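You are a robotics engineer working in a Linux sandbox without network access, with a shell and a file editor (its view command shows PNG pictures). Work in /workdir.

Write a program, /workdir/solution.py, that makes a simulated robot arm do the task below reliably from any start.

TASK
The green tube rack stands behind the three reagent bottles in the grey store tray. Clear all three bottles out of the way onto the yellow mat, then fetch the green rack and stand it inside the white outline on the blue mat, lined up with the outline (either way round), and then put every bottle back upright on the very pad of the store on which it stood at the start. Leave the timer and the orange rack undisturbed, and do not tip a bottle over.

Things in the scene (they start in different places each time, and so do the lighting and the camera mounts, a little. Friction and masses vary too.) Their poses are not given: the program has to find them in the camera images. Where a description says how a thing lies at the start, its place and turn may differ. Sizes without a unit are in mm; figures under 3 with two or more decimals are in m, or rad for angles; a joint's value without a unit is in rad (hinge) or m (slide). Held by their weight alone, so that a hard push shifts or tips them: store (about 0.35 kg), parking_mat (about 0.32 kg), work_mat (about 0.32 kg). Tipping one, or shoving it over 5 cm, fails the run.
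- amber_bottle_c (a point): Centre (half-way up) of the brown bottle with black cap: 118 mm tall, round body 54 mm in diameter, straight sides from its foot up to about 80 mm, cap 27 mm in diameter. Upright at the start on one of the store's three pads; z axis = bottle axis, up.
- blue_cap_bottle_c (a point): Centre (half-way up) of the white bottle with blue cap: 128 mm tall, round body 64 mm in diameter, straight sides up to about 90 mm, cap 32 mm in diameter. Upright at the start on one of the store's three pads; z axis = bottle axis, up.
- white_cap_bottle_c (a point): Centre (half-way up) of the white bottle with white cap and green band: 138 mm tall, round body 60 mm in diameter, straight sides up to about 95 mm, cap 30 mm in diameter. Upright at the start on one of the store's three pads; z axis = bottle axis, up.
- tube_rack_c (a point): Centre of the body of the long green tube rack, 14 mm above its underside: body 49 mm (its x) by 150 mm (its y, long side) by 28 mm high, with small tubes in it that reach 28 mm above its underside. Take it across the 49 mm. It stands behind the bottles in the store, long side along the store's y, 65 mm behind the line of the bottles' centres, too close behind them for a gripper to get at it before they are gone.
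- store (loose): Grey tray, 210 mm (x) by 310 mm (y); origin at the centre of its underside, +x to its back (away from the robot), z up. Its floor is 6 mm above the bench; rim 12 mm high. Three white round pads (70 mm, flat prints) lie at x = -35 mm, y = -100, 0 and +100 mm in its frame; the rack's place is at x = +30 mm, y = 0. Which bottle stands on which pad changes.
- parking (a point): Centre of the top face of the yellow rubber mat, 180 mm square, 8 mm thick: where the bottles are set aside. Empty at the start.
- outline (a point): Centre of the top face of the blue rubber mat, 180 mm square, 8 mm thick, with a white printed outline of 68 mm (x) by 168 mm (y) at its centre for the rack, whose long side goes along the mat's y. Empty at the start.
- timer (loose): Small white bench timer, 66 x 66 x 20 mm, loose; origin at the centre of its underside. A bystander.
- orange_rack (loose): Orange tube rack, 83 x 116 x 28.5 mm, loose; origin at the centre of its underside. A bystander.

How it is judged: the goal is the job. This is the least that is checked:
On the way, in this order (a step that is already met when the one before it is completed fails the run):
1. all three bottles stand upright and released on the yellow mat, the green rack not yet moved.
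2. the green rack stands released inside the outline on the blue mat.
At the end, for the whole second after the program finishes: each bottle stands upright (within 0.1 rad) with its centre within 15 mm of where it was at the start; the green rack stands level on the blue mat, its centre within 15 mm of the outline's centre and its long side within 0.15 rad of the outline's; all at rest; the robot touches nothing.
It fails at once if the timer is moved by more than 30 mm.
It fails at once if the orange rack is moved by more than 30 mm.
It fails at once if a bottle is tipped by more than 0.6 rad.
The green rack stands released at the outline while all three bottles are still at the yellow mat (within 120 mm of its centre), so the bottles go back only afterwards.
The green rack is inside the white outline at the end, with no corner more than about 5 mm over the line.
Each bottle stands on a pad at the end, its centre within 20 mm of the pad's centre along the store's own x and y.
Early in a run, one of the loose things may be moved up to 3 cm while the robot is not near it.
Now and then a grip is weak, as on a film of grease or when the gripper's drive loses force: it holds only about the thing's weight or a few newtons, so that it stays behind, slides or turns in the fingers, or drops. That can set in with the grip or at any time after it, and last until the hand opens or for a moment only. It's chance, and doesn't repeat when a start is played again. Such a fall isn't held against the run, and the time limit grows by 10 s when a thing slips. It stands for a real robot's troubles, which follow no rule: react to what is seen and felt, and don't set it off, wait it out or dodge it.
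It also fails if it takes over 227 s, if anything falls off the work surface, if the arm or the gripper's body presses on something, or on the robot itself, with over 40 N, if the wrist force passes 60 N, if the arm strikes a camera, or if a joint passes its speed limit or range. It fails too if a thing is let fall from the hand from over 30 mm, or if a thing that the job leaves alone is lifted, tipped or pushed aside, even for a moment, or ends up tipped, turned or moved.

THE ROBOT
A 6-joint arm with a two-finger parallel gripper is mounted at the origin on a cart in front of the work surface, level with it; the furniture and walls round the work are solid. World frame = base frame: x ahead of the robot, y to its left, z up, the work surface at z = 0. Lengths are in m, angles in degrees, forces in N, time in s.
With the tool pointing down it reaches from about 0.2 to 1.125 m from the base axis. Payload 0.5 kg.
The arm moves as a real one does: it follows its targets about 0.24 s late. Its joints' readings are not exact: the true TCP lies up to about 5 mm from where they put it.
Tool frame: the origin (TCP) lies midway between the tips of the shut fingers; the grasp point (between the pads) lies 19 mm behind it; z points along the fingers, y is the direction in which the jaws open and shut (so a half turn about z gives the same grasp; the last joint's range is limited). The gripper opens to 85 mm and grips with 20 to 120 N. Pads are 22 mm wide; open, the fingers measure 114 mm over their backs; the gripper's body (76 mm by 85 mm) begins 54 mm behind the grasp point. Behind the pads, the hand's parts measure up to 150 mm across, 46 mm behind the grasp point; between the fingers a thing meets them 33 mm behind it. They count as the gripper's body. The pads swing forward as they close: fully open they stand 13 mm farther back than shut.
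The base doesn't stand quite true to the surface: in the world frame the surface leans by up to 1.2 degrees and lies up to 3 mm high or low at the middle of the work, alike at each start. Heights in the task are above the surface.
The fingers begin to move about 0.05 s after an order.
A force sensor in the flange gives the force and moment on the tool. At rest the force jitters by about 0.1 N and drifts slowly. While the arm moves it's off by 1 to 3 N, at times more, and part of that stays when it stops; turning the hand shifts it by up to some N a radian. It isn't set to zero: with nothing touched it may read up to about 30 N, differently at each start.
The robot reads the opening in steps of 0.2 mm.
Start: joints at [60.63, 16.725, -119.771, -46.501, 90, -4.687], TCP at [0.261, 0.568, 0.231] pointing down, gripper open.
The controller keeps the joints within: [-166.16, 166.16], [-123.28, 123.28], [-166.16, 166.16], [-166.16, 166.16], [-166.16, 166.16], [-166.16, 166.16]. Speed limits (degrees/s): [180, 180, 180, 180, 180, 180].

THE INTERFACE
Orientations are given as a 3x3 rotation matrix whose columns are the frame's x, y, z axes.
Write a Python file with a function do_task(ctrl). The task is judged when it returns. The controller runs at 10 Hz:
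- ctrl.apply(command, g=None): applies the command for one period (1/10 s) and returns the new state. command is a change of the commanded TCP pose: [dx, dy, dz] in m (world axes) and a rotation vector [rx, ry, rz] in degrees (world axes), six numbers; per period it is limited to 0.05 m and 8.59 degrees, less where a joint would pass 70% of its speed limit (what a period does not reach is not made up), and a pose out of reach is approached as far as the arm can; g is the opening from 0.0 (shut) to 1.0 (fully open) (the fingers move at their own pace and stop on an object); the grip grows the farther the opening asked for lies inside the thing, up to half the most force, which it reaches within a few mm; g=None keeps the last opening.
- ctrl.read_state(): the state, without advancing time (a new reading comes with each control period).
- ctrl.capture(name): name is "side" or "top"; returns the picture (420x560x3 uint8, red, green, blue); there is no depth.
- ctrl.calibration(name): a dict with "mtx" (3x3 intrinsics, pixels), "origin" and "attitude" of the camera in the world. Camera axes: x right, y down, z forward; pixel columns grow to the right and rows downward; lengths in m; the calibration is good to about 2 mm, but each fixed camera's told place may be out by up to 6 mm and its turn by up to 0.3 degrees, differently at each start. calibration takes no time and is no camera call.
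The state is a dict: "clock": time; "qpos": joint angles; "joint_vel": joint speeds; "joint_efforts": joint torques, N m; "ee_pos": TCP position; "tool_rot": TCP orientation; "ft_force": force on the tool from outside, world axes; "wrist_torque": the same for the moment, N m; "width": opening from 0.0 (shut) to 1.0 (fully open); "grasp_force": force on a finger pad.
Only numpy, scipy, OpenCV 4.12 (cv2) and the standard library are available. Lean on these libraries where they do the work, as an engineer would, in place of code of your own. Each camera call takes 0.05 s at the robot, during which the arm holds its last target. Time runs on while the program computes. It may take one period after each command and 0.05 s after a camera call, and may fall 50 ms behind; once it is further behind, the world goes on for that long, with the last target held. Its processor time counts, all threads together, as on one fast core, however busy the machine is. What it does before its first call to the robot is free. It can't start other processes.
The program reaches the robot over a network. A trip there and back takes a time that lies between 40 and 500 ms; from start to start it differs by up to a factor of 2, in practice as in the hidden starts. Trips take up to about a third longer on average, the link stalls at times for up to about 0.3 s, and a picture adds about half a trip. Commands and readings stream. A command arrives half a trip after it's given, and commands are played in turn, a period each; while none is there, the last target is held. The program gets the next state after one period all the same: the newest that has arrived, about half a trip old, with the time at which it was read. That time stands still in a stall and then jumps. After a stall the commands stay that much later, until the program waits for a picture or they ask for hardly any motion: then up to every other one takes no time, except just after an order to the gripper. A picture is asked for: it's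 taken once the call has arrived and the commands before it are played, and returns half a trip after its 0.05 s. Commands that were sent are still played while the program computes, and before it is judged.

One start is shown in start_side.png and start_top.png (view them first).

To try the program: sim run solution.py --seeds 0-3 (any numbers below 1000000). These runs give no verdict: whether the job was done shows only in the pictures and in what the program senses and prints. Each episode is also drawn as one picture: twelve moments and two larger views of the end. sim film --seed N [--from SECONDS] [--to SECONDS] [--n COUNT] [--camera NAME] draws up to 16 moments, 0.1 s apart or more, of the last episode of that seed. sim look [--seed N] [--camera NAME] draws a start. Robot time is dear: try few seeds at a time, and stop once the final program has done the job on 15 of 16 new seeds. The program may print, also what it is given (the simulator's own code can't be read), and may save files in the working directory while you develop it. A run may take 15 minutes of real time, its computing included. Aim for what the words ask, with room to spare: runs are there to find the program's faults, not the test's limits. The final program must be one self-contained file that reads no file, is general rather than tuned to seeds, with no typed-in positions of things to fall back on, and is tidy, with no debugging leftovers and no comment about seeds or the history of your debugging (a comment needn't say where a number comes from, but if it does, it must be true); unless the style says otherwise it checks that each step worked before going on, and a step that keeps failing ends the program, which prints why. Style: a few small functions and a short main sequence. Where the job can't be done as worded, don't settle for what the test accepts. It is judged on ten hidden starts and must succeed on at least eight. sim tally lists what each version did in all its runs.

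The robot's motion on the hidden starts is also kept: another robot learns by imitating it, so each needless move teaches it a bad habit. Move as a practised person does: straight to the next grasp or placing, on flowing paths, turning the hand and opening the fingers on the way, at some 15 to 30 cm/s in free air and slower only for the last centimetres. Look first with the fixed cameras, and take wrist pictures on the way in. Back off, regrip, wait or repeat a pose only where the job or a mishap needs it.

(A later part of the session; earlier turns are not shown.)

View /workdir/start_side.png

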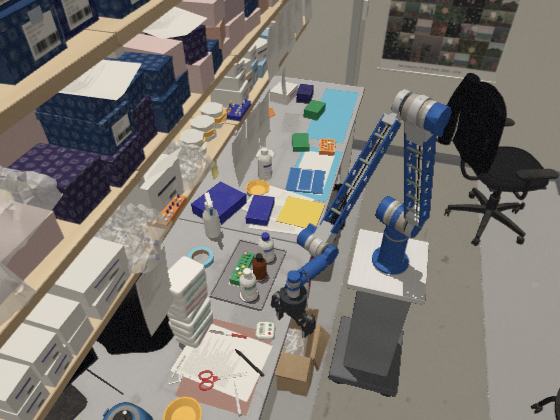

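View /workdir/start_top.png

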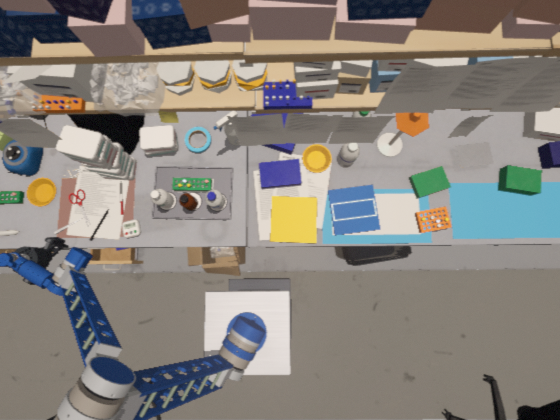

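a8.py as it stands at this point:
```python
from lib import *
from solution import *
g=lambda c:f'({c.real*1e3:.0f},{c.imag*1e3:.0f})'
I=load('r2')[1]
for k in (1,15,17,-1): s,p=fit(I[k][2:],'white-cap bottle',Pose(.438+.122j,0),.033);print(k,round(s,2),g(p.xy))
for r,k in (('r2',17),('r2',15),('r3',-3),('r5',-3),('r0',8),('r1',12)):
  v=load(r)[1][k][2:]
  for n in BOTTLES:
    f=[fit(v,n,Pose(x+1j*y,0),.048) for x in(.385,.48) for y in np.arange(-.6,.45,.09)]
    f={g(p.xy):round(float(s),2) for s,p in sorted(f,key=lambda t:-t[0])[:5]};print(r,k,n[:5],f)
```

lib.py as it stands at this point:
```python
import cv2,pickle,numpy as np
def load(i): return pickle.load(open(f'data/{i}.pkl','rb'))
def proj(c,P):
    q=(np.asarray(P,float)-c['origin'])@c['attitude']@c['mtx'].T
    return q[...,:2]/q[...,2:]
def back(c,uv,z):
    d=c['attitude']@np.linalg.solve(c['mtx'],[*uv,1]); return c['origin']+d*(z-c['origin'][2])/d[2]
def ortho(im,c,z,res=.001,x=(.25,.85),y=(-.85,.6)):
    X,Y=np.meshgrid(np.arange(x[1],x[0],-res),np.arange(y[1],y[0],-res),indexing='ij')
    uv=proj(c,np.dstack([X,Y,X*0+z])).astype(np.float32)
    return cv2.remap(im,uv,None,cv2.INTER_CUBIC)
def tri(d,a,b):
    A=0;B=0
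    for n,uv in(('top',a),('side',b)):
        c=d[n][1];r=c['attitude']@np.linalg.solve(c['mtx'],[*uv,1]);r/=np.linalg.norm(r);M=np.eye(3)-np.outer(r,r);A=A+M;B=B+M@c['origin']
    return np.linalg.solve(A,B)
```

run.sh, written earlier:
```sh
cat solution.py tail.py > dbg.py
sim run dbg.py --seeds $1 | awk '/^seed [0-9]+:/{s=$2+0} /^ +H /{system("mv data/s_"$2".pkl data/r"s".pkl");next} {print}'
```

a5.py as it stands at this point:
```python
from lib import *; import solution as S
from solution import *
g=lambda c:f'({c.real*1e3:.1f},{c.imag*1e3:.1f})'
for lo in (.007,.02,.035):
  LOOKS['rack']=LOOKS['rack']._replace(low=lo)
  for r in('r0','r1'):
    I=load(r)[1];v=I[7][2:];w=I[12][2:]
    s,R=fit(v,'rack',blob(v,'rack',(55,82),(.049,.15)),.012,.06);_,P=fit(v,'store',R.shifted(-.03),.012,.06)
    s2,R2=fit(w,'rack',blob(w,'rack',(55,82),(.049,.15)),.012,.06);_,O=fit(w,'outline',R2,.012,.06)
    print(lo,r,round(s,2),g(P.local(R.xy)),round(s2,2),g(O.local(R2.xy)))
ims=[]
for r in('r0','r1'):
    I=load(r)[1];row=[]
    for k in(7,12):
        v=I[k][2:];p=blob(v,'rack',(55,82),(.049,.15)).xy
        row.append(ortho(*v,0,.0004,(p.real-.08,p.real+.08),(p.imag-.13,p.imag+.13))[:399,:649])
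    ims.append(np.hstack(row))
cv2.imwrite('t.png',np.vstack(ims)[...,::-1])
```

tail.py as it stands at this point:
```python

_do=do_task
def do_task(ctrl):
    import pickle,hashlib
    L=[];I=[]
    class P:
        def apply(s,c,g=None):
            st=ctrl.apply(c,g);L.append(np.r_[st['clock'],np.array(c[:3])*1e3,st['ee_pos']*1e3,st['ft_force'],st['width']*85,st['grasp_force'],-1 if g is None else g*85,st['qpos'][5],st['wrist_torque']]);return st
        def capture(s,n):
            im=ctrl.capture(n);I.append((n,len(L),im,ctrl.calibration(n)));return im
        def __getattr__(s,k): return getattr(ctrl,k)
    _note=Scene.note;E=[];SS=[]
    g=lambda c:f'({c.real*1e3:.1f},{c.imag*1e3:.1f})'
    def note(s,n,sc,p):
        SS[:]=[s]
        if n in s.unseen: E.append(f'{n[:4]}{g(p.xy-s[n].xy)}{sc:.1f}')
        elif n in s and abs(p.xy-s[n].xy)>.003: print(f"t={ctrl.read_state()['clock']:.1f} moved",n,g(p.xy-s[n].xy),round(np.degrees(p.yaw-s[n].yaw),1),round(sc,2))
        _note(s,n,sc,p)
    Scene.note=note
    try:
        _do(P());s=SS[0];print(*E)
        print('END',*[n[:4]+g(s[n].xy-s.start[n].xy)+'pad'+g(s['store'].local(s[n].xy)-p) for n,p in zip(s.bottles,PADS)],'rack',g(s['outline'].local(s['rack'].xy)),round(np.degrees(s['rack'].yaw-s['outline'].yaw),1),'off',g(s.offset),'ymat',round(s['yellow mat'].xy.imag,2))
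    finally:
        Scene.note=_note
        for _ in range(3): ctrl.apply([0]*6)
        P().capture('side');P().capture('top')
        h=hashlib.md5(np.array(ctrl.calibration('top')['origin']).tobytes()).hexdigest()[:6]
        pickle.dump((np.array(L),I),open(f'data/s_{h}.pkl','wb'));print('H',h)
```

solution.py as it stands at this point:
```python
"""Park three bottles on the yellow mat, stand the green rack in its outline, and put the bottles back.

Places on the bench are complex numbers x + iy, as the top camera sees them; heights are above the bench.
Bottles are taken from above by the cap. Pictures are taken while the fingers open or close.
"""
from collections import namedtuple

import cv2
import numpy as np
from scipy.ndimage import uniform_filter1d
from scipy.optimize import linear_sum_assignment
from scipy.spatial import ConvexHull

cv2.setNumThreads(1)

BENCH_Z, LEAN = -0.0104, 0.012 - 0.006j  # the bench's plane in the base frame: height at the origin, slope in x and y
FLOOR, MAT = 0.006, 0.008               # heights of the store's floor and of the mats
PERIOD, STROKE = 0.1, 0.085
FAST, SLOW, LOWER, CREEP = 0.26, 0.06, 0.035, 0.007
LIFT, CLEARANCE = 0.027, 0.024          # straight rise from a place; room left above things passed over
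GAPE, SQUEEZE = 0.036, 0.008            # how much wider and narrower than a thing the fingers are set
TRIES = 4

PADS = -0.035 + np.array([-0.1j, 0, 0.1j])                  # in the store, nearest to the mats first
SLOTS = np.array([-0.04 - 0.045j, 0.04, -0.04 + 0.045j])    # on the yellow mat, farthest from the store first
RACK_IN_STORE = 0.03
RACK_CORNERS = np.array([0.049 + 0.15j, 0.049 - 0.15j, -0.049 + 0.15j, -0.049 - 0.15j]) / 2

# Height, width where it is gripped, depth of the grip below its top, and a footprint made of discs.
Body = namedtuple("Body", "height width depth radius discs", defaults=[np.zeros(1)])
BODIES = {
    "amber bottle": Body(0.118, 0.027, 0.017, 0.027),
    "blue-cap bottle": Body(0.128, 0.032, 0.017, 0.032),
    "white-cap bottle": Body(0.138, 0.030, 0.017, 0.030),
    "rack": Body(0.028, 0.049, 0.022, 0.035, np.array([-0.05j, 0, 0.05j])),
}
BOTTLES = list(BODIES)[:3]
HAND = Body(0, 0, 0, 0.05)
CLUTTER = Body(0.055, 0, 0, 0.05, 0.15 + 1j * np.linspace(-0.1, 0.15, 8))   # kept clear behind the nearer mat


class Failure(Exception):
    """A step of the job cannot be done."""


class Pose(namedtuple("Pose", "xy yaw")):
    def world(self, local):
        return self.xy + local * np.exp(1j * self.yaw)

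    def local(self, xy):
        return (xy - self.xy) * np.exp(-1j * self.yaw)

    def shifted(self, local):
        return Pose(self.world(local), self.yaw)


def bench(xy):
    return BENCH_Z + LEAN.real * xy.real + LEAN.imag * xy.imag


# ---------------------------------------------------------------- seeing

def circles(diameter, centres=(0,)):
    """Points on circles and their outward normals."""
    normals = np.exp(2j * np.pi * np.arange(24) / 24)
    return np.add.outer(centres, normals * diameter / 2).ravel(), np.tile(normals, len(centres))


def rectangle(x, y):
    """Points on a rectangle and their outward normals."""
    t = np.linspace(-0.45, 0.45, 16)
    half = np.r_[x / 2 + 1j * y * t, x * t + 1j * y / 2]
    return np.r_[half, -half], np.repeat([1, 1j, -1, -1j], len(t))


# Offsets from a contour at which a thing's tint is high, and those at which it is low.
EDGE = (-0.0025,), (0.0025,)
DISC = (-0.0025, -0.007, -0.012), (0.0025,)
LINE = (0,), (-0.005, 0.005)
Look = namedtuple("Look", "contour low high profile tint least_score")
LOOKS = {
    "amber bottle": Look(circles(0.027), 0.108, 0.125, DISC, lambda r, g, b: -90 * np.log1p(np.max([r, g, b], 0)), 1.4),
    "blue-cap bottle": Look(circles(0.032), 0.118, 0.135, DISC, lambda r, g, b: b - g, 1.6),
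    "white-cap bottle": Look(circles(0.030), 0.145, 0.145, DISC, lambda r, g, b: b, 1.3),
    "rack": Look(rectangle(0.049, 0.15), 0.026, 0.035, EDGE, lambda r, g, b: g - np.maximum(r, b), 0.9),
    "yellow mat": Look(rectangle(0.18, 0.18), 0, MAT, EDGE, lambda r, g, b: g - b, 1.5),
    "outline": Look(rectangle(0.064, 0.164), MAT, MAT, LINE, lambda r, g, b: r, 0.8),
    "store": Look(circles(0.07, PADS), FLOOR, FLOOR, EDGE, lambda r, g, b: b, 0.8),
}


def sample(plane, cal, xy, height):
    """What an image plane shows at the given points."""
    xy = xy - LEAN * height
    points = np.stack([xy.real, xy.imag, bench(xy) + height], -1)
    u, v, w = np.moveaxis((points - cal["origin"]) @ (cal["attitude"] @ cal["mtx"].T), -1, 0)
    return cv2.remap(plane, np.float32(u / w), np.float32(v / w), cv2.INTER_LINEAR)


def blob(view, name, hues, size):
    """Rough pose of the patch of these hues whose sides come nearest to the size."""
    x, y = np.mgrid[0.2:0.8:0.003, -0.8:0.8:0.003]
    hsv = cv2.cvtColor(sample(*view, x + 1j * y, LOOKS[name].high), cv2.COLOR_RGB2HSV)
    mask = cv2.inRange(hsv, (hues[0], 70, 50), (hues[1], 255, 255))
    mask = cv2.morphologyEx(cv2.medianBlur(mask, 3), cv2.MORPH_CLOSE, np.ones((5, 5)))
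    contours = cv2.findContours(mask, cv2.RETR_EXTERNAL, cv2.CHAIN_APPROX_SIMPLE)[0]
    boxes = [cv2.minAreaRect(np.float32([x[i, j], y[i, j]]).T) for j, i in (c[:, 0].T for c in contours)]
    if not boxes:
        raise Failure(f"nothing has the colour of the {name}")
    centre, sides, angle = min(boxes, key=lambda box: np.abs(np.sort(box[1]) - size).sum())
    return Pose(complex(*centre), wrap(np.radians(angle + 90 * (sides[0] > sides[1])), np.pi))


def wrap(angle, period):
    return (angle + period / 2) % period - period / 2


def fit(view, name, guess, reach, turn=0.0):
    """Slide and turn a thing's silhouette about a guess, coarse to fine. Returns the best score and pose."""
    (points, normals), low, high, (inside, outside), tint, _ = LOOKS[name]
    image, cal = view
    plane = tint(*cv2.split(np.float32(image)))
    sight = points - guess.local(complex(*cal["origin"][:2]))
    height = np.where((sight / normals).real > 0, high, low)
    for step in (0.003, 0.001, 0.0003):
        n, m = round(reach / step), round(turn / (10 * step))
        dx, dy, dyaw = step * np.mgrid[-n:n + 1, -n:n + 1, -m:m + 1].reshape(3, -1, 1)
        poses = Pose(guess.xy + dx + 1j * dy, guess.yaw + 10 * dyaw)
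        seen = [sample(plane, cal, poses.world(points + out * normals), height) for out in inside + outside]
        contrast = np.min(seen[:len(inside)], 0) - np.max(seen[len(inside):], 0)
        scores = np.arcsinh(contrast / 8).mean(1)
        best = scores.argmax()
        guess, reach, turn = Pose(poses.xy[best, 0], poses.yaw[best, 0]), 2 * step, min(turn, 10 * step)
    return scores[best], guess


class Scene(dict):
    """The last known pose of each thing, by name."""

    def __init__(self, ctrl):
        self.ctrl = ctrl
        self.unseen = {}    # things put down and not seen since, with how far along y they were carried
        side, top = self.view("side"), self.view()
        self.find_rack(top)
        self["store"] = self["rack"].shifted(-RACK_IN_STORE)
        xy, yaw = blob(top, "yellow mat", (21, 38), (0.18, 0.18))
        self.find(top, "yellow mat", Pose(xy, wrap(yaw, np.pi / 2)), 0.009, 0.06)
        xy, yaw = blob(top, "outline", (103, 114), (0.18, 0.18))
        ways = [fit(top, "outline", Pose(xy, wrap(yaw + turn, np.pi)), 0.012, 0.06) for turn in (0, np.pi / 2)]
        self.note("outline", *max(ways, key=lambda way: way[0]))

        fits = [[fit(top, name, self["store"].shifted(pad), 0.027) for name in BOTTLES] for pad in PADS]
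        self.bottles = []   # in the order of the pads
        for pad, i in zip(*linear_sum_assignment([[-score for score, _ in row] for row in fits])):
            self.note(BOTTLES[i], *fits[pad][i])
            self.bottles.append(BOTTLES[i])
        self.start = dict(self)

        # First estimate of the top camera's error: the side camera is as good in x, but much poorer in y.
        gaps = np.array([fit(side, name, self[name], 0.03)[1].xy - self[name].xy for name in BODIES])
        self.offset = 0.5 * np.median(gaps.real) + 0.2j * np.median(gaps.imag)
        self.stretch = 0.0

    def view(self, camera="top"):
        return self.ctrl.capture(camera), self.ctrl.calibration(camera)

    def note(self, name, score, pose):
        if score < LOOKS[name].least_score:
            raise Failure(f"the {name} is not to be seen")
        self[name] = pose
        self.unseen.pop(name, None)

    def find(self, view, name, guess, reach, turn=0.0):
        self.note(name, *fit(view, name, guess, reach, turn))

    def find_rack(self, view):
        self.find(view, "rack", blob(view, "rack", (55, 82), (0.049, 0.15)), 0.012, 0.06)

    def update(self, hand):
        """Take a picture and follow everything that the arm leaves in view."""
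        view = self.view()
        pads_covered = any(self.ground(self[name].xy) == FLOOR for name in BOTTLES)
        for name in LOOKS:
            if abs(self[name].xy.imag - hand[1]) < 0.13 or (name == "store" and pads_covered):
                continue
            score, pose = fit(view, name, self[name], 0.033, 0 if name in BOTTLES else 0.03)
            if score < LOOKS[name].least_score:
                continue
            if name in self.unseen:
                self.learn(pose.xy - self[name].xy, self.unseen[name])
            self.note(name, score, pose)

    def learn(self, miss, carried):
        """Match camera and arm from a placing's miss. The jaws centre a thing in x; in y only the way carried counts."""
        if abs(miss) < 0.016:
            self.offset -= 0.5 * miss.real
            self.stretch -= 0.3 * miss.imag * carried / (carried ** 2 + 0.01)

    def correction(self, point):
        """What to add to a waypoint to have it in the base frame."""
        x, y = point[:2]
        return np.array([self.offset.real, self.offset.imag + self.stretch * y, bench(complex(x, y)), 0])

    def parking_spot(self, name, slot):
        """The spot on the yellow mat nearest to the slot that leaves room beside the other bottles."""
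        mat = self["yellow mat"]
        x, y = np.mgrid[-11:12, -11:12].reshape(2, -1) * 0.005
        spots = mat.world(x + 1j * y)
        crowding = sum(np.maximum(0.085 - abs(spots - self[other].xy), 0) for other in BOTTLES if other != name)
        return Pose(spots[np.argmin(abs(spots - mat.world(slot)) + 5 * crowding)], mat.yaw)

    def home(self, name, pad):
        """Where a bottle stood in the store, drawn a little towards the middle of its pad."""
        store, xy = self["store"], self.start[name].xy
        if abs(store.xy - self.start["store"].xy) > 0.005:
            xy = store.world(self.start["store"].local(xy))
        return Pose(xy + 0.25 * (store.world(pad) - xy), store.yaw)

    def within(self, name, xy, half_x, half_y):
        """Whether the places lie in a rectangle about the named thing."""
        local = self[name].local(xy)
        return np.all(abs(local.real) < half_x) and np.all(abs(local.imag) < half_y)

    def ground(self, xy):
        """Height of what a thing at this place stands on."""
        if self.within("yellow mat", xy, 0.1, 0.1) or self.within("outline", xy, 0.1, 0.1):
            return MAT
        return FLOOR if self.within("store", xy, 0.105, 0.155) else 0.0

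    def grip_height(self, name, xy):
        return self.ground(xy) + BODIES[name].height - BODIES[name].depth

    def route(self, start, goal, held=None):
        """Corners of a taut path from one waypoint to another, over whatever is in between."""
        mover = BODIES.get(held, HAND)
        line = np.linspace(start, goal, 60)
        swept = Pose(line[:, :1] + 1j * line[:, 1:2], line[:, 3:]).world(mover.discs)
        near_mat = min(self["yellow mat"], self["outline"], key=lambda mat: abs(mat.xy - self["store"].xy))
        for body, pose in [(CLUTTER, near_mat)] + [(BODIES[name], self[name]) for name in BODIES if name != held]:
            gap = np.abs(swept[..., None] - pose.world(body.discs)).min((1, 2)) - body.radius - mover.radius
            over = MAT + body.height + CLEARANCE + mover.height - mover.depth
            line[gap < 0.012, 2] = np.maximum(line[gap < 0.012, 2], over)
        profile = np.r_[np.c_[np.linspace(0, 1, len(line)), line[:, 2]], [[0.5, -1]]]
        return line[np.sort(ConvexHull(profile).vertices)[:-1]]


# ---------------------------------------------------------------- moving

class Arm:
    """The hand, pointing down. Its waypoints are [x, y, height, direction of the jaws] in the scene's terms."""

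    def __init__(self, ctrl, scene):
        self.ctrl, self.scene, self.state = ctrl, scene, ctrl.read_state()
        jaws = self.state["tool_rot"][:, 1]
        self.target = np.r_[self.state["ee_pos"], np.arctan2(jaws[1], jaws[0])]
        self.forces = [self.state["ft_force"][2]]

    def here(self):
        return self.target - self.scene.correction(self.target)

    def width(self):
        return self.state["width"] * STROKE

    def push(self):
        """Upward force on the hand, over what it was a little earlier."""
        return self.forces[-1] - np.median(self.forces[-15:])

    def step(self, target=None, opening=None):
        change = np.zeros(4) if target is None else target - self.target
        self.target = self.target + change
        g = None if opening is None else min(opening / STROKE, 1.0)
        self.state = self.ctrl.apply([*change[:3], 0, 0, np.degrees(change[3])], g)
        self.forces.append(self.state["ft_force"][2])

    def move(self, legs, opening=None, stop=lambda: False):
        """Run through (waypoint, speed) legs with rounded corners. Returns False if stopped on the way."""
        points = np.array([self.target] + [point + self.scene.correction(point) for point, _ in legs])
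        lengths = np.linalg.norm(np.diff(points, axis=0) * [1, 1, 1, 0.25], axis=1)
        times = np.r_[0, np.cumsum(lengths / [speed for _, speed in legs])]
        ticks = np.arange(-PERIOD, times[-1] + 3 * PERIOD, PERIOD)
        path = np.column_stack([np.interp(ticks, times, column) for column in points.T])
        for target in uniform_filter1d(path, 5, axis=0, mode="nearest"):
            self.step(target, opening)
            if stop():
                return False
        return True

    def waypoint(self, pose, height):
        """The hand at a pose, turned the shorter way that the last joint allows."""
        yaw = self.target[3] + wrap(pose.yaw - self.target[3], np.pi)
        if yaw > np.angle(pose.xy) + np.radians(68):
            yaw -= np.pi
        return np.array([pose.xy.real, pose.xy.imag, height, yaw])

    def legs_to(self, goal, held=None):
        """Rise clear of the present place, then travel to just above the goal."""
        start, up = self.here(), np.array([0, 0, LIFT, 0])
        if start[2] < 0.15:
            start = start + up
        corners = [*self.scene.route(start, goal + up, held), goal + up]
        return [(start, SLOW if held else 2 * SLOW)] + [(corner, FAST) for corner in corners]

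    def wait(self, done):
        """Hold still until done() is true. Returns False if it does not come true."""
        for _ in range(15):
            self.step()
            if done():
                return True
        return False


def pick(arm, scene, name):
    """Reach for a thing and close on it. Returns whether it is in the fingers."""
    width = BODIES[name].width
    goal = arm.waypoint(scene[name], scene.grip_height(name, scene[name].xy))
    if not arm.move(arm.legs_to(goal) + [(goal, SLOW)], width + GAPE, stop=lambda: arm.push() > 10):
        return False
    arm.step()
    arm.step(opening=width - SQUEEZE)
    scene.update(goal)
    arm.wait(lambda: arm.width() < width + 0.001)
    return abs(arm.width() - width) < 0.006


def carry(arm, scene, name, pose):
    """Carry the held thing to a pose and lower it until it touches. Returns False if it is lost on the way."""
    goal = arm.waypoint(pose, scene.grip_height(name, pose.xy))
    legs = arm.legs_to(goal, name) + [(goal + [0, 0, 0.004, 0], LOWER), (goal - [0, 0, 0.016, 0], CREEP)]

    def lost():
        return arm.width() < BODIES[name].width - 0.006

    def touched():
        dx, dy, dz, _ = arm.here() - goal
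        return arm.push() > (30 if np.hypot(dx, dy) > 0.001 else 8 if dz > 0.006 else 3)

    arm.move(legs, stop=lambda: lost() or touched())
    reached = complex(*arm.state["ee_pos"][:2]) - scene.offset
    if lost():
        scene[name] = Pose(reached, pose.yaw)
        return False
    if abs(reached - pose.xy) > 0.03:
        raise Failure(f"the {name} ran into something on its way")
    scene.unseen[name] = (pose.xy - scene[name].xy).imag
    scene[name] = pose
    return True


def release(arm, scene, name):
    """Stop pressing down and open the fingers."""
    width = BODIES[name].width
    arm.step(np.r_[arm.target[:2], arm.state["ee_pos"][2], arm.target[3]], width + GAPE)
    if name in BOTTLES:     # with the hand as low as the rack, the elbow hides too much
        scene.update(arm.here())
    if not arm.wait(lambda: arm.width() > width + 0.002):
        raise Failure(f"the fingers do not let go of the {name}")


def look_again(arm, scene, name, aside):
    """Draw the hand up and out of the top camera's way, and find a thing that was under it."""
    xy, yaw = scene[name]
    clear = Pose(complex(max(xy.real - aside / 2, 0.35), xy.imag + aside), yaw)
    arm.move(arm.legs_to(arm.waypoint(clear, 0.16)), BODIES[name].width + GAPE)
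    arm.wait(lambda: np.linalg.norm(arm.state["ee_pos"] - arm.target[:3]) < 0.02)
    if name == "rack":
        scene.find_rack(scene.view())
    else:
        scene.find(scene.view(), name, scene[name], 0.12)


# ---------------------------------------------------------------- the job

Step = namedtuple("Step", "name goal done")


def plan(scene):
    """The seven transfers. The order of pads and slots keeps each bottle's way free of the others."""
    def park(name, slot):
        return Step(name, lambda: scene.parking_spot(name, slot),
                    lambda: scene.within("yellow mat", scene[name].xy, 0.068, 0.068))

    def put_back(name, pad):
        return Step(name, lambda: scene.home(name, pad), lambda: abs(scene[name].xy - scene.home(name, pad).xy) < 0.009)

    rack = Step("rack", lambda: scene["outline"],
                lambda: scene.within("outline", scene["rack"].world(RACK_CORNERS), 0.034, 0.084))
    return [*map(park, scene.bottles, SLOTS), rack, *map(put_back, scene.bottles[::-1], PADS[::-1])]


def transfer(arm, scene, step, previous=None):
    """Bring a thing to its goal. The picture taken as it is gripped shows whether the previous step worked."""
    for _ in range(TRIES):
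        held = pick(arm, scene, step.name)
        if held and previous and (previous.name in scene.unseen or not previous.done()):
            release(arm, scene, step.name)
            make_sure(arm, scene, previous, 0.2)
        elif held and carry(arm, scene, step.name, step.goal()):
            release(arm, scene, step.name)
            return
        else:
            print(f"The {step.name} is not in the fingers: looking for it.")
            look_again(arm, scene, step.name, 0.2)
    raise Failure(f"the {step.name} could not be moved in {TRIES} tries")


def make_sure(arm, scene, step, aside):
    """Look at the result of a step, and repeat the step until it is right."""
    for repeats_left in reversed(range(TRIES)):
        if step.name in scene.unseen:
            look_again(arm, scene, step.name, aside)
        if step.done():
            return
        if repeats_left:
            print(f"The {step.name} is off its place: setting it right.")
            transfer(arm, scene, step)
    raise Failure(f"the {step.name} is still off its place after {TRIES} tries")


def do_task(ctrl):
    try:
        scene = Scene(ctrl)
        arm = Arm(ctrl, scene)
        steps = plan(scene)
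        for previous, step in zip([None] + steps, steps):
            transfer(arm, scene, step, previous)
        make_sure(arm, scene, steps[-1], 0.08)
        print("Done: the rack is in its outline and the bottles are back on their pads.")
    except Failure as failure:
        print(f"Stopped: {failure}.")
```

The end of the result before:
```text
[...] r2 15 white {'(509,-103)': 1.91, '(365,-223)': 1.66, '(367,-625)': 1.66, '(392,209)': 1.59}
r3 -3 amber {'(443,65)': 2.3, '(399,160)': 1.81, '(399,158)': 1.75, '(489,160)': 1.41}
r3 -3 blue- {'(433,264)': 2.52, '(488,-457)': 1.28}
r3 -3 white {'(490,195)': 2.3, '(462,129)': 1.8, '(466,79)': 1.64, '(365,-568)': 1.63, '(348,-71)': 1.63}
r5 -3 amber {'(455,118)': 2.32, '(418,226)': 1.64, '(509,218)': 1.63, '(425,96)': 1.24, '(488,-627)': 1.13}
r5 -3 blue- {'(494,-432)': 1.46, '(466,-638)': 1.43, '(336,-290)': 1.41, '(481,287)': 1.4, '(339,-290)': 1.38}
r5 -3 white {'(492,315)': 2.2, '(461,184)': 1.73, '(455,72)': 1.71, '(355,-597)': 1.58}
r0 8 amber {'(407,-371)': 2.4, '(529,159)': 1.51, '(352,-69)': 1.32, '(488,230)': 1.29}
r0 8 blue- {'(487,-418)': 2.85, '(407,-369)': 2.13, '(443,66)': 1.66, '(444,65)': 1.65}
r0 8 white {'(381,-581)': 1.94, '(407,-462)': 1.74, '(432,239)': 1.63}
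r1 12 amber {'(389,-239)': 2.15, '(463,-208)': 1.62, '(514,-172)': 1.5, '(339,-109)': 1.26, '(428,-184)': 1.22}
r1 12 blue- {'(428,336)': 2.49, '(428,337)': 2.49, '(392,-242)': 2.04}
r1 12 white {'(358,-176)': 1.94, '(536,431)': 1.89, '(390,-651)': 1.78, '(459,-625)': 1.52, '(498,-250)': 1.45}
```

```bash
cd /workdir; python3 - <<'E'
s=open('solution.py').read()
def rep(a,b):
    global s
    assert s.count(a)==1,a
    s=s.replace(a,b)
a=s.index('# Offsets from a contour');b=s.index('def sample(')
s=s[:a]+'''# Contrast across a contour, given the tint at(d) that is seen a distance d outside it.
PROFILES = {
    "edge": lambda at: at(-0.0025) - at(0.0025),
    "any edge": lambda at: abs(at(-0.0025) - at(0.0025)),
    "disc": lambda at: np.min([at(-0.0025), at(-0.007), at(-0.012)], 0) - at(0.0025),
    "line": lambda at: at(0) - np.maximum(at(-0.005), at(0.005)),
    "colour": lambda at: np.minimum(at(0), 0),
}
Cue = namedtuple("Cue", "contour low high profile tint weight", defaults=[1.0])


def bottle_cues(name, cap_side, cap_tint, body_tint):
    """A bottle shows as its cap, its body's outline, and a shoulder on which the body's tint is positive."""
    body = BODIES[name]
    top = FLOOR + body.height
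    return [Cue(circles(body.width), top - cap_side, top, "disc", cap_tint),
            Cue(circles(2 * body.radius), FLOOR, top - 0.04, "any edge", lambda r, g, b: (r + b) / 2, 0.5),
            Cue(circles(1.5 * body.radius), top - 0.03, top - 0.03, "colour", body_tint, 0.5)]


def whitish(r, g, b):
    return np.min([r, g, b], 0) - 0.7 * np.max([r, g, b], 0) - 10


CUES = {
    "amber bottle": bottle_cues("amber bottle", 0.016, lambda r, g, b: -90 * np.log1p(np.max([r, g, b], 0)),
                                lambda r, g, b: r - 1.2 * np.maximum(g, b) - 10),
    "blue-cap bottle": bottle_cues("blue-cap bottle", 0.016, lambda r, g, b: np.maximum(b - g, 0), whitish),
    "white-cap bottle": bottle_cues("white-cap bottle", 0, lambda r, g, b: b, whitish),
    "rack": [Cue(rectangle(0.049, 0.15), 0.026, 0.035, "edge", lambda r, g, b: g - np.maximum(r, b))],
    "yellow mat": [Cue(rectangle(0.18, 0.18), 0, MAT, "edge", lambda r, g, b: g - b)],
    "outline": [Cue(rectangle(0.064, 0.164), MAT, MAT, "line", lambda r, g, b: r)],
    "store": [Cue(circles(0.07, PADS), FLOOR, FLOOR, "edge", lambda r, g, b: b)],
}
LEAST_SCORE = {**dict.fromkeys(BOTTLES, 2.1), "rack": 1.1, "yellow mat": 1.5, "outline": 0.8, "store": 0.8}


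'''+s[b:]
a=s.index('def fit(');b=s.index('class Scene')
s=s[:a]+'''def cue_scores(cue, plane, cal, guess, poses):
    """How well a cue shows at each pose. A silhouette runs along the top on its far side, the foot on its near side."""
    points, normals = cue.contour
    sight = points - guess.local(complex(*cal["origin"][:2]))
    height = np.where((sight / normals).real > 0, cue.high, cue.low)
    contrast = PROFILES[cue.profile](lambda out: sample(plane, cal, poses.world(points + out * normals), height))
    return cue.weight * np.arcsinh(contrast / 8).mean(1)


def fit(view, name, guess, reach, turn=0.0):
    """Slide and turn a thing's cues about a guess, coarse to fine. Returns the best score and pose."""
    image, cal = view
    channels = cv2.split(np.float32(image))
    planes = [cue.tint(*channels) for cue in CUES[name]]
    for step in (0.003, 0.001, 0.0003):
        n, m = round(reach / step), round(turn / (10 * step))
        dx, dy, dyaw = step * np.mgrid[-n:n + 1, -n:n + 1, -m:m + 1].reshape(3, -1, 1)
        poses = Pose(guess.xy + dx + 1j * dy, guess.yaw + 10 * dyaw)
        scores = sum(cue_scores(cue, plane, cal, guess, poses) for cue, plane in zip(CUES[name], planes))
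        best = scores.argmax()
        guess, reach, turn = Pose(poses.xy[best, 0], poses.yaw[best, 0]), 2 * step, min(turn, 10 * step)
    return scores[best], guess


'''+s[b:]
s=s.replace("LOOKS[name].least_score","LEAST_SCORE[name]").replace("LOOKS[name].high","CUES[name][0].high").replace("in LOOKS","in CUES")
open('solution.py','w').write(s)
E
python3 a8.py
cat > a9.py <<'E'
from lib import *
from solution import *
import time
g=lambda c:f'({c.real*1e3:.1f},{c.imag*1e3:.1f})'
class C:
    def __init__(s,d): s.d=d
    def capture(s,n): return s.d[n][0]
    def calibration(s,n): return s.d[n][1]
for i in range(16):
    d=load(i);t=time.process_time();S=Scene(C(d));t=time.process_time()-t
    print(i,round(t,2),g(S.offset),*[f"{n[:4]}{g(S['store'].local(S[n].xy)-p)}{fit(d['top'],n,S[n],.003)[0]:.1f} s{g(fit(d['side'],n,S[n],.03)[1].xy-S[n].xy)}" for n,p in zip(S.bottles,PADS)],[round(float(fit(d['top'],n,S[n],.003)[0]),1) for n in('rack','outline')],np.degrees(S['outline'].yaw).round())
E
python3 a9.py
```

```text
1 3.33 (439,121)
15 1.42 (444,122)
17 3.29 (444,123)
-1 1.6 (444,118)
r2 17 amber {'(453,208)': 3.13, '(437,242)': 1.83, '(436,175)': 1.27, '(348,249)': 0.75}
r2 17 blue- {'(460,314)': 3.01, '(444,123)': 1.03, '(397,318)': 0.98, '(430,-473)': 0.83}
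r2 17 white {'(444,123)': 3.29, '(441,124)': 2.73, '(389,208)': 2.07, '(458,313)': 1.93, '(376,7)': 1.85}
r2 15 amber {'(453,207)': 1.49, '(440,174)': 1.31, '(440,175)': 1.31, '(428,179)': 1.29, '(390,-621)': 0.68}
r2 15 blue- {'(333,119)': 1.09, '(460,315)': 1.02, '(444,124)': 1.01, '(430,-472)': 0.82}
r2 15 white {'(392,209)': 2.17, '(501,209)': 1.97, '(454,11)': 1.92, '(379,62)': 1.89, '(509,-103)': 1.51}
r3 -3 amber {'(443,66)': 3.65, '(441,66)': 3.47, '(399,160)': 1.11}
r3 -3 blue- {'(433,265)': 2.95, '(485,125)': 0.89}
r3 -3 white {'(490,195)': 2.53, '(463,130)': 2.33, '(373,123)': 2.02, '(466,79)': 1.91, '(378,60)': 1.74}
r5 -3 amber {'(456,119)': 3.62, '(471,212)': 1.28, '(425,97)': 1.01, '(419,224)': 0.95, '(392,-629)': 0.5}
r5 -3 blue- {'(481,291)': 1.18, '(342,124)': 1.12, '(483,220)': 1.01, '(331,-289)': 0.92, '(336,-71)': 0.88}
r5 -3 white {'(461,183)': 2.42, '(492,315)': 2.3, '(362,160)': 1.76, '(371,164)': 1.67, '(454,72)': 1.63}
r0 8 amber {'(407,-371)': 3.7, '(468,290)': 1.0, '(404,276)': 0.93, '(529,159)': 0.76}
r0 8 blue- {'(486,-416)': 2.99, '(443,69)': 1.79, '(424,-193)': 1.29}
r0 8 white {'(407,-462)': 2.27, '(429,254)': 1.95}
r1 12 amber {'(389,-240)': 3.3, '(491,-228)': 0.74, '(382,332)': 0.71, '(515,-171)': 0.57, '(392,-646)': 0.55}
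r1 12 blue- {'(429,339)': 2.92, '(344,-115)': 1.27}
r1 12 white {'(536,432)': 2.21, '(415,300)': 1.88, '(505,-141)': 1.86, '(482,266)': 1.67, '(357,-177)': 1.64}
0 0.14 (-6.4,3.1) whit(-4.9,7.7)3.0 s(-12.7,11.9) blue(0.6,0.4)3.5 s(-13.3,13.7) ambe(-14.1,-7.1)3.2 s(-11.6,17.3) [2.2, 2.3] 2.0
1 0.12 (0.2,-1.7) ambe(-1.4,1.5)3.6 s(2.7,-8.0) whit(-2.2,-13.1)3.2 s(0.7,-9.3) blue(2.3,2.1)2.8 s(0.0,-9.3) [2.4, 2.0] 7.0
2 0.16 (1.3,3.0) whit(-6.3,14.0)3.3 s(1.6,13.6) ambe(-1.8,-3.1)2.9 s(4.0,16.3) blue(2.2,2.5)3.0 s(-0.4,10.0) [2.3, 2.4] -5.0
3 0.17 (0.6,-0.7) ambe(-0.9,2.6)3.6 s(2.3,-3.3) whit(-6.5,-6.5)3.0 s(0.3,-2.6) blue(-7.8,-2.0)3.1 s(0.7,-3.3) [2.3, 2.1] -7.0
4 0.15 (0.8,1.7) blue(0.7,2.8)3.4 s(1.7,6.3) ambe(-4.8,10.2)3.7 s(1.7,9.3) whit(0.9,1.4)3.5 s(1.0,7.7) [2.4, 2.0] -4.0
5 0.13 (0.2,0.9) ambe(-18.9,5.4)3.7 s(2.0,5.4) blue(1.2,1.4)3.3 s(0.0,4.0) whit(0.7,0.4)3.1 s(0.2,5.4) [2.4, 1.8] 5.0
6 0.13 (1.2,1.3) whit(-13.9,10.6)2.8 s(2.3,3.4) ambe(-1.3,-0.2)3.0 s(2.3,8.7) blue(-6.9,-9.7)2.9 s(1.7,4.0) [2.1, 1.7] -5.0
7 0.12 (0.1,0.3) ambe(-2.3,1.9)3.6 s(0.0,5.3) whit(-0.2,1.0)3.6 s(0.3,1.3) blue(-8.0,-8.4)3.1 s(-0.7,1.7) [2.2, 1.9] 2.0
8 0.11 (-1.2,-2.2) ambe(-1.1,-0.4)3.6 s(-2.0,-9.3) whit(1.2,1.2)3.6 s(-2.7,-11.0) blue(2.4,2.7)3.1 s(-3.6,-11.0) [2.4, 2.0] 2.0
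9 0.12 (-4.7,3.6) whit(-9.3,6.6)2.9 s(-9.0,17.0) blue(-4.8,5.1)3.3 s(-10.0,16.0) ambe(-16.0,-0.6)3.5 s(-9.3,19.0) [2.4, 2.3] 6.0
10 0.12 (-1.2,2.1) ambe(-0.4,1.3)3.1 s(-2.0,11.3) whit(0.2,1.7)3.0 s(-2.0,9.7) blue(2.2,1.2)2.7 s(-5.7,11.7) [2.3, 1.5] -3.0
11 0.13 (9.0,1.0) whit(0.9,3.0)3.4 s(17.0,5.0) blue(2.0,2.6)3.2 s(17.7,1.7) ambe(-14.1,-10.9)2.9 s(18.7,5.4) [2.1, 1.9] -5.0
12 0.12 (0.6,-0.3) whit(0.4,1.0)3.3 s(0.6,-1.3) ambe(-1.3,0.8)3.5 s(2.0,0.3) blue(-2.5,-2.9)3.2 s(0.0,-1.7) [2.3, 1.2] 3.0
13 0.12 (-5.5,-0.2) whit(-0.2,1.3)3.1 s(-13.0,-1.0) ambe(-0.8,0.6)3.0 s(-10.4,-0.9) blue(-7.7,-2.7)2.7 s(-11.7,-3.0) [2.1, 1.8] 6.0
14 0.13 (3.2,-0.8) ambe(-10.3,12.4)3.7 s(7.0,-3.3) whit(0.7,0.7)3.3 s(5.4,-5.0) blue(2.1,1.9)3.0 s(5.6,-5.0) [2.2, 2.1] -6.0
15 0.13 (-3.2,0.2) ambe(-3.7,8.1)2.8 s(-4.7,3.0) whit(0.6,0.0)3.4 s(-7.0,1.4) blue(-0.5,1.7)2.9 s(-7.3,1.0) [2.2, 1.5] -3.0
```

```bash
cd /workdir; python3 - <<'E'
s=open('solution.py').read()
def rep(a,b):
    global s
    assert s.count(a)==1,a
    s=s.replace(a,b)
rep('"amber bottle", 0.016','"amber bottle", 0.011')
rep('np.maximum(b - g, 0)','b - g')
rep('BOTTLES, 2.1)','BOTTLES, 2.0)')
a=s.index('def look_again');b=s.index('# ---------------------------------------------------------------- the job')
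s=s[:a]+'''def look_again(arm, scene, name, vantages=SEARCH):
    """Draw the hand up and out of the top camera's way until a thing that was under it is found."""
    xy, yaw = scene[name]
    for aside, reach in vantages:
        clear = Pose(complex(max(xy.real - aside / 2, 0.35), xy.imag + aside), yaw)
        arm.move(arm.legs_to(arm.waypoint(clear, 0.16)), BODIES[name].width + GAPE)
        arm.wait(lambda: np.linalg.norm(arm.state["ee_pos"] - arm.target[:3]) < 0.03)
        view = scene.view()
        score, pose = fit_rack(view) if name == "rack" else fit(view, name, scene[name], reach)
        if score >= LEAST_SCORE[name]:
            break
    scene.note(name, score, pose)


'''+s[b:]
rep("TRIES = 4\n","""TRIES = 4
# Where to look for a thing from: how far aside the hand goes, and how far about its last place it is sought.
GLANCE, SEARCH = [(0.08, 0.018)], [(0.22, 0.09), (0.3, 0.15)]
""")
a=s.index('    def find(self');b=s.index('    def update(')
s=s[:a]+s[b:]
rep('class Scene(','''def fit_rack(view):
    return fit(view, "rack", blob(view, "rack", (55, 82), (0.049, 0.15)), 0.012, 0.06)


def fit_mat(view, name, hues, symmetry):
    """A mat's square tells its turn but for a quarter, which only a print on it can settle."""
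    xy, yaw = blob(view, name, hues, (0.18, 0.18))
    ways = [fit(view, name, Pose(xy, wrap(yaw + turn, symmetry)), 0.012, 0.06) for turn in (0, np.pi / 2)]
    return max(ways, key=lambda way: way[0])


class Scene(''')
a=s.index('        self.find_rack(top)');b=s.index('\n        fits = [[')
s=s[:a]+'''        self.note("yellow mat", *fit_mat(top, "yellow mat", (21, 38), np.pi / 2))
        self.note("outline", *fit_mat(top, "outline", (103, 114), np.pi))
        self.note("rack", *fit_rack(top))
        self["store"] = self["rack"].shifted(-RACK_IN_STORE)
'''+s[b:]
rep("make_sure(arm, scene, previous, 0.2)","make_sure(arm, scene, previous)")
rep('''            look_again(arm, scene, step.name, 0.2)
''','''            look_again(arm, scene, step.name)
            if step.done():
                return
''')
rep("step, aside):","step, vantages=SEARCH):");rep("step.name, aside)","step.name, vantages)")
rep("steps[-1], 0.08)","steps[-1], GLANCE + SEARCH)")
open('solution.py','w').write(s)
E
sed -i "s/'ymat',/round(s.stretch,4),'ymat',/" tail.py; python3 a9.py | head -3 && bash run.sh 2 && bash run.sh 4 
```

```text
0 0.16 (-6.4,3.4) whit(-4.9,7.7)3.0 s(-12.7,11.9) blue(0.6,0.4)3.6 s(-13.6,14.0) ambe(-14.7,-8.2)3.2 s(-11.6,19.7) [2.2, 2.3] 2.0
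1 0.13 (0.3,-1.4) ambe(-1.6,1.2)3.5 s(2.0,-5.0) whit(-2.2,-13.1)3.2 s(0.7,-9.3) blue(1.9,2.8)3.1 s(0.4,-10.0) [2.4, 2.0] 7.0
2 0.14 (1.2,3.5) whit(-6.3,14.0)3.3 s(1.6,13.6) ambe(-2.1,-4.4)2.8 s(3.3,21.0) blue(1.2,3.4)3.1 s(0.3,9.3) [2.3, 2.4] -5.0
seed 2: ran (63.61 s, 0.42 s of it while the program computed)
  : {'wrist_N': 19.66, 'joint_speed': 0.23}
  printed:
    t=4.2 moved outline (9.3,27.0) -0.2 2.41
    Done: the rack is in its outline and the bottles are back on their pads.
    whit(2.3,-7.3)2.8 ambe(3.0,-2.0)3.2 blue(-2.3,-5.3)3.2 rack(7.7,-0.3)2.6 blue(2.7,1.3)3.1 ambe(1.4,-2.0)2.9 whit(5.3,1.7)3.2
    END whit(6.4,-1.8)pad(1.2,12.4) ambe(1.9,-0.8)pad(0.3,-5.6) blue(1.8,0.8)pad(3.9,3.0) rack (7.7,0.4) -0.2 off (-6.2,3.3) -0.0115 ymat -0.13
1 run
seed 4: ran (73.12 s, 0.54 s of it while the program computed)
  : {'wrist_N': 26.51, 'joint_speed': 0.22}
  printed:
    t=14.3 moved yellow mat (-8.6,15.7) 0.2 2.8
    Done: the rack is in its outline and the bottles are back on their pads.
    blue(-4.0,-5.4)3.5 ambe(-4.0,-0.6)3.5 whit(-1.3,-5.7)3.3 rack(3.7,1.3)2.7 whit(4.0,3.0)3.6 ambe(4.3,-3.6)3.7 blue(4.7,0.0)3.6
    END blue(4.5,-0.4)pad(5.3,1.7) ambe(5.3,-5.8)pad(0.9,3.2) whit(3.8,2.9)pad(4.1,3.6) rack (3.3,0.9) -0.6 off (-0.6,1.7) -0.0038 ymat -0.4
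1 run
```

```bash
cd /workdir; sed -i 's/"amber bottle", 0.011/"amber bottle", 0.02/' solution.py; cat solution.py > exp.py; cat >> exp.py <<'E'
def do_task(ctrl):
    scene=Scene(ctrl);arm=Arm(ctrl,scene);steps=plan(scene);o=scene.offset
    scene.learn=lambda m,c:print('miss',np.round(m*1e3,1))
    for st,d in zip(steps,(.007,-.007,.007)):
        scene.offset=o+d;transfer(arm,scene,st)
    scene.offset=o;pick(arm,scene,'rack');arm.step();arm.step();scene.view()
E
cat tail.py >> exp.py; sim run exp.py --seeds 3 | awk '/^ +H /{system("mv data/s_"$2".pkl data/e3.pkl");next} {print}'
python3 -c "
from lib import *
from solution import *
ims=[]
for r,k in(('r0',8),('r1',8),('r2',8),('r3',8),('r4',8),('r5',8),('e3',8),('e3',9)):
    I=load(r)[1];p=fit_rack(I[7][2:])[1].xy;ims.append(ortho(*I[k][2:],.03,.0007,(p.real-.1,p.real+.1),(p.imag-.12,p.imag+.16))[:285,:399])
cv2.imwrite('t.png',np.vstack([np.hstack(ims[:4]),np.hstack(ims[4:])])[...,::-1])"
```

View /workdir/t.png

```text
seed 3: ran (29.27 s, 0.26 s of it while the program computed)
  peaks (forces smoothed over 0.04 s; joint_speed as a share of its limit): {'wrist_N': 16.54, 'joint_speed': 0.25}
  printed:
    miss (2.3-5j)
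    t=11.5 moved yellow mat (-20.0,0.7) -0.2 2.84
    miss (0.7-3.3j)
    miss (-1-6j)
    ambe(2.3,-5.0)3.5 whit(0.7,-3.3)3.0 blue(-1.0,-6.0)3.1
    END ambe(-48.2,-282.3)pad(-55.6,-280.6) whit(19.0,-313.1)pad(4.3,-322.0) blue(-65.9,-387.8)pad(-85.1,-390.8) rack (-30.2,576.0) 8.2 off (0.8,-0.6) 0.0 ymat -0.16
seed 3 drawn, picture: /workdir/pics/film_34_3.png
1 run
```

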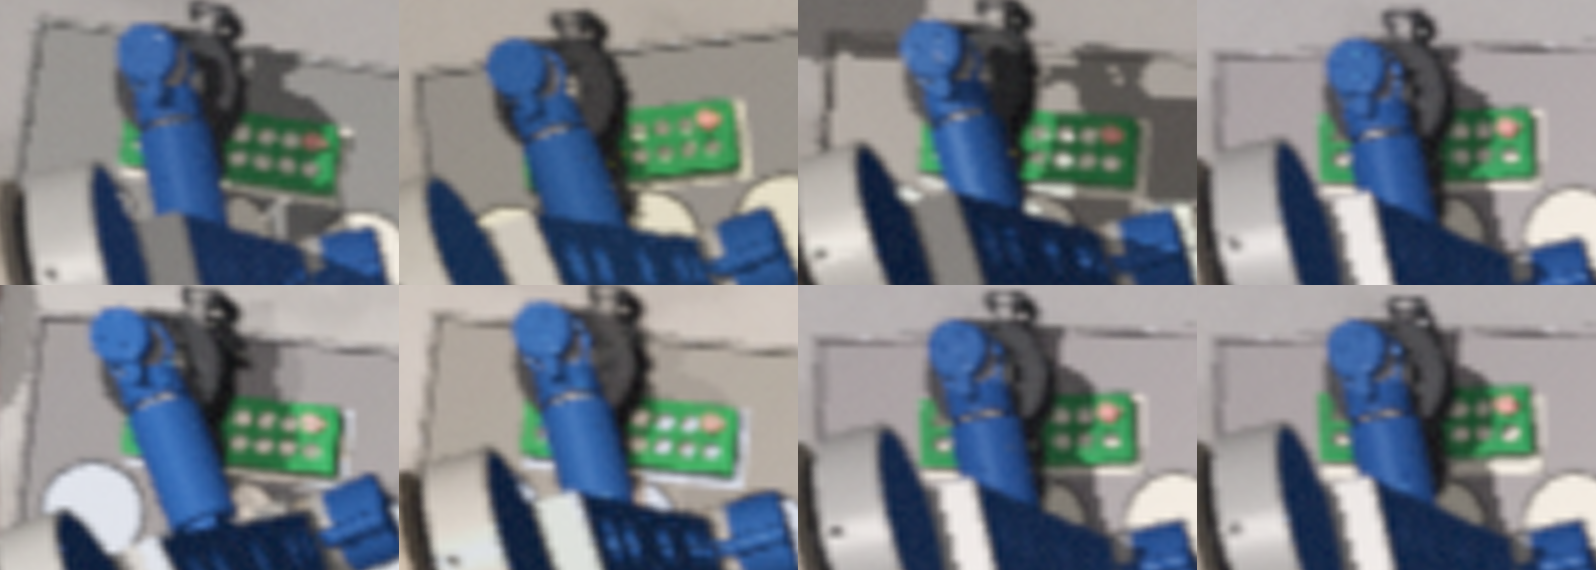

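```bash
cd /workdir; python3 - <<'E'
s=open('solution.py').read()
def rep(a,b):
    global s
    assert s.count(a)==1,a
    s=s.replace(a,b)
rep("lambda r, g, b: g - np.maximum(r, b))","lambda r, g, b: (g - np.maximum(r, b)).clip(0))")
rep("self.stretch = 0.0\n","self.drift = 0j     # how that error changes per metre along y\n")
a=s.index('    def update(');b=s.index('    def parking_spot(')
s=s[:a]+'''    def update(self, view, hand):
        """Follow everything that the arm leaves in view."""
        pads_covered = any(self.ground(self[name].xy) == FLOOR for name in BOTTLES)
        for name in CUES:
            if abs(self[name].xy.imag - hand[1]) < 0.125 or (name == "store" and pads_covered):
                continue
            score, pose = fit(view, name, self[name], 0.033, 0 if name in BOTTLES else 0.03)
            if score >= LEAST_SCORE[name]:
                self.learn(name, pose.xy - self[name].xy)
                self.note(name, score, pose)

    def learn(self, name, miss):
        """Match camera and arm by how far a thing is first seen from where it was put.

        The jaws centre the rack in x. A bottle's foot they leave where it is, so it shows only the drift.
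        """
        if name not in self.unseen or abs(miss) > 0.02:
            return
        if name == "rack":
            self.offset -= miss.real
        else:
            self.drift -= 0.3 * miss * self.unseen[name] / (self.unseen[name] ** 2 + 0.01)

    def learn_from_grip(self, view):
        """Match camera and arm by how far the closing jaws have pushed the rack, of which an end stays in view."""
        score, pose = fit(view, "rack", self["rack"], 0.015)
        if score > 0.5:
            self.offset -= (pose.xy - self["rack"].xy).real

    def correction(self, point):
        """What to add to a waypoint to have it in the base frame."""
        xy = complex(*point[:2])
        shift = self.offset + self.drift * (xy - self.start["store"].xy).imag
        return np.array([shift.real, shift.imag, bench(xy), 0])

'''+s[b:]
rep('''    scene.update(goal)
    arm.wait(lambda: arm.width() < width + 0.001)
    return abs(arm.width() - width) < 0.006
''','''    arm.wait(lambda: arm.width() < width + (0.01 if name == "rack" else STROKE))
''')
rep('''    arm.wait(lambda: arm.width() < width + (0.01 if name == "rack" else STROKE))
''','''    if name == "rack":
        arm.wait(closed)
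    view = scene.view()
    scene.update(view, goal)
    held = arm.wait(closed) and not arm.lost(name)
    if held and name == "rack":
        scene.learn_from_grip(view)
    return held
''')
rep('''scene[name].xy))
    if not arm.move(''','''scene[name].xy))

    def closed():
        return arm.width() < width + 0.002

    if not arm.move(''')
rep('''    def lost():
        return arm.width() < BODIES[name].width - 0.006

''','')
s=s.replace(" lost()"," arm.lost(name)")
rep('''    def push(''','''    def lost(self, name):
        """Whether the fingers have closed farther than the thing would let them."""
        return self.width() < BODIES[name].width - 0.75 * SQUEEZE

    def push(''')
rep("scene.update(arm.here())","scene.update(scene.view(), arm.here())")
rep('complex(*arm.state["ee_pos"][:2]) - scene.offset','complex(*(arm.state["ee_pos"][:2] - scene.correction(goal)[:2]))')
open('solution.py','w').write(s)
E
sed -i "s/round(s.stretch,4)/g(s.drift)/" tail.py
sed -i 's/^    Scene.note=note$/    Scene.note=note\n    def lg(s,v):\n        sc,p=fit(v,"rack",s["rack"],.015);E.append(f"GRIP{g(p.xy-s[chr(114)+chr(97)+chr(99)+chr(107)].xy)}{sc:.1f}");_lg(s,v)\n    Scene.learn_from_grip=lg/; s/^_do=do_task/_do=do_task;_lg=Scene.learn_from_grip/' tail.py
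bash run.sh 6
```

```text
seed 6: ran (64.36 s, 0.41 s of it while the program computed)
  : {'wrist_N': 17.84, 'joint_speed': 0.25}
  printed:
    t=12.1 moved yellow mat (-17.7,-9.4) -0.4 2.84
    Done: the rack is in its outline and the bottles are back on their pads.
    whit(1.4,-8.0)2.6 ambe(4.0,-3.7)2.5 blue(-1.7,-6.0)3.3 GRIP(6.3,-0.6)1.2 rack(-3.0,1.7)2.0 blue(5.0,-0.7)2.8 ambe(2.4,-0.7)2.9 whit(4.0,2.3)2.8
    END whit(6.7,-0.6)pad(-6.1,10.0) ambe(2.5,-0.7)pad(2.2,-0.2) blue(7.3,1.6)pad(-0.3,-7.7) rack (-3.1,1.1) -0.3 off (-2.0,0.8) (-1.8,-10.9) ymat -0.23
1 run
```

```bash
cd /workdir; bash run.sh 7-13
```

```text
seed 7: ran (68.33 s, 0.31 s of it while the program computed)
  : {'wrist_N': 18.53, 'joint_speed': 0.24}
  printed:
    t=4.3 moved outline (23.0,7.7) 0.2 1.88
    Done: the rack is in its outline and the bottles are back on their pads.
    ambe(1.3,-4.0)3.7 whit(-1.0,-5.3)3.4 blue(-1.3,-6.0)3.6 GRIP(6.6,1.0)1.5 rack(-0.6,0.0)2.1 blue(2.0,3.3)3.1 whit(1.4,1.6)3.2 ambe(2.3,-1.0)3.7
    END ambe(2.7,-1.6)pad(1.1,0.6) whit(1.2,1.3)pad(2.1,2.4) blue(3.8,5.5)pad(-3.7,-3.1) rack (-0.3,0.0) 0.1 off (-5.9,0.3) (-2.0,-9.9) ymat -0.4
seed 8: ran (74.74 s, 0.47 s of it while the program computed)
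  : {'wrist_N': 16.9, 'joint_speed': 0.25}
  printed:
    t=4.4 moved yellow mat (16.7,4.7) -0.2 2.96
    The blue-cap bottle is off its place: setting it right.
    Done: the rack is in its outline and the bottles are back on their pads.
    ambe(2.7,-2.3)3.3 whit(0.3,-3.6)3.1 blue(-1.7,-3.7)3.6 GRIP(3.6,0.7)1.7 rack(-4.7,1.0)2.4 blue(8.6,3.3)3.3 blue(0.3,0.3)3.2 whit(0.4,-0.4)3.0 ambe(2.3,0.3)3.3
    END ambe(2.2,0.6)pad(2.4,-1.1) whit(0.0,-0.5)pad(1.5,-0.2) blue(-0.2,-0.2)pad(2.2,1.6) rack (-4.4,0.8) 0.2 off (-0.0,-2.2) (-4.6,-9.2) ymat -0.14
seed 9: ran (69.28 s, 0.18 s of it while the program computed)
  : {'wrist_N': 23.97, 'joint_speed': 0.23}
  printed:
    t=4.2 moved yellow mat (-13.3,19.7) -0.3 2.96
    Done: the rack is in its outline and the bottles are back on their pads.
    whit(-3.3,-6.3)2.7 blue(-0.7,-8.0)3.4 ambe(-0.3,-3.0)3.3 GRIP(7.0,0.0)1.6 rack(0.0,1.0)2.2 ambe(3.0,0.7)3.5 blue(3.3,2.3)3.4 whit(2.7,-1.0)2.8
    END whit(4.8,-2.5)pad(-3.6,3.3) blue(4.5,1.3)pad(-0.4,5.4) ambe(6.7,0.8)pad(-9.3,0.1) rack (0.4,1.0) -0.3 off (-11.8,3.4) (-5.2,-10.2) ymat -0.4
seed 10: ran (68.89 s, 0.28 s of it while the program computed)
  : {'wrist_N': 21.88, 'joint_speed': 0.23}
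  printed:
    t=4.1 moved outline (-13.7,9.6) 0.0 2.34
    Done: the rack is in its outline and the bottles are back on their pads.
    ambe(-0.7,-6.3)3.1 whit(-3.0,-6.7)3.0 blue(-2.3,-4.0)3.1 GRIP(3.7,0.0)1.4 rack(-0.6,2.3)2.1 blue(3.0,3.3)3.0 whit(3.3,0.7)2.8 ambe(2.7,-1.3)3.2
    END ambe(2.5,-1.4)pad(3.4,-0.6) whit(3.1,0.6)pad(3.9,1.5) blue(2.6,3.6)pad(4.1,2.8) rack (-1.0,2.1) 0.2 off (-4.7,2.0) (-5.8,-10.2) ymat -0.39
seed 11: ran (75.94 s, 0.39 s of it while the program computed)
  : {'wrist_N': 24.48, 'joint_speed': 0.23}
  printed:
    t=4.4 moved yellow mat (5.7,-21.0) 0.6 2.93
    Done: the rack is in its outline and the bottles are back on their pads.
    whit(2.0,-6.4)2.1 blue(-3.6,-6.4)3.3 ambe(2.0,-2.0)3.7 GRIP(4.7,-0.3)1.4 rack(0.7,-0.7)2.1 ambe(3.7,0.4)2.9 blue(3.7,2.0)3.3 whit(4.0,-0.1)2.5
    END whit(3.2,-0.5)pad(6.4,1.3) blue(3.0,1.7)pad(5.6,3.1) ambe(7.5,3.2)pad(-7.5,-8.1) rack (0.8,-0.9) 0.3 off (3.7,0.9) (-2.8,-7.3) ymat -0.5
seed 12: ran (80.43 s, 0.63 s of it while the program computed)
  : {'wrist_N': 19.0, 'joint_speed': 0.24}
  printed:
    t=4.3 moved yellow mat (20.4,9.0) -0.2 2.93
    t=18.0 moved outline (0.7,-14.4) 0.0 1.09
    t=31.8 moved outline (0.0,-3.0) 0.0 1.22
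    The blue-cap bottle is off its place: setting it right.
    Done: the rack is in its outline and the bottles are back on their pads.
    whit(2.7,-4.0)2.8 ambe(1.7,-3.3)3.6 blue(-3.3,-5.3)3.5 GRIP(6.7,0.3)1.6 rack(-3.9,1.7)2.1 blue(10.3,4.3)3.4 blue(1.4,-0.7)3.1 ambe(6.0,-1.0)3.8 whit(5.4,-1.7)3.1
    END whit(5.0,-1.8)pad(6.4,-1.7) ambe(6.1,-1.1)pad(5.7,-1.0) blue(2.0,0.3)pad(-0.7,-3.6) rack (-3.3,1.6) -0.8 off (-2.1,-0.3) (-7.4,-8.5) ymat -0.37
seed 13: ran (77.07 s, 0.46 s of it while the program computed)
  : {'wrist_N': 24.29, 'joint_speed': 0.24}
  printed:
    t=4.5 moved outline (14.4,-20.3) 0.3 1.92
    The blue-cap bottle is off its place: setting it right.
    Done: the rack is in its outline and the bottles are back on their pads.
    whit(1.4,-5.3)2.8 ambe(2.3,-4.0)2.6 blue(0.3,-3.7)3.0 GRIP(3.7,0.3)1.3 rack(-5.0,1.6)2.0 blue(10.3,1.0)2.8 blue(-1.0,-1.7)2.8 ambe(1.7,1.4)3.0 whit(5.3,1.3)2.9
    END whit(5.2,1.3)pad(5.5,2.0) ambe(1.8,1.4)pad(1.2,1.6) blue(0.9,-1.0)pad(-6.2,-4.6) rack (-4.8,2.4) -0.2 off (-4.2,-0.3) (-5.4,-13.0) ymat -0.13
7 run
```

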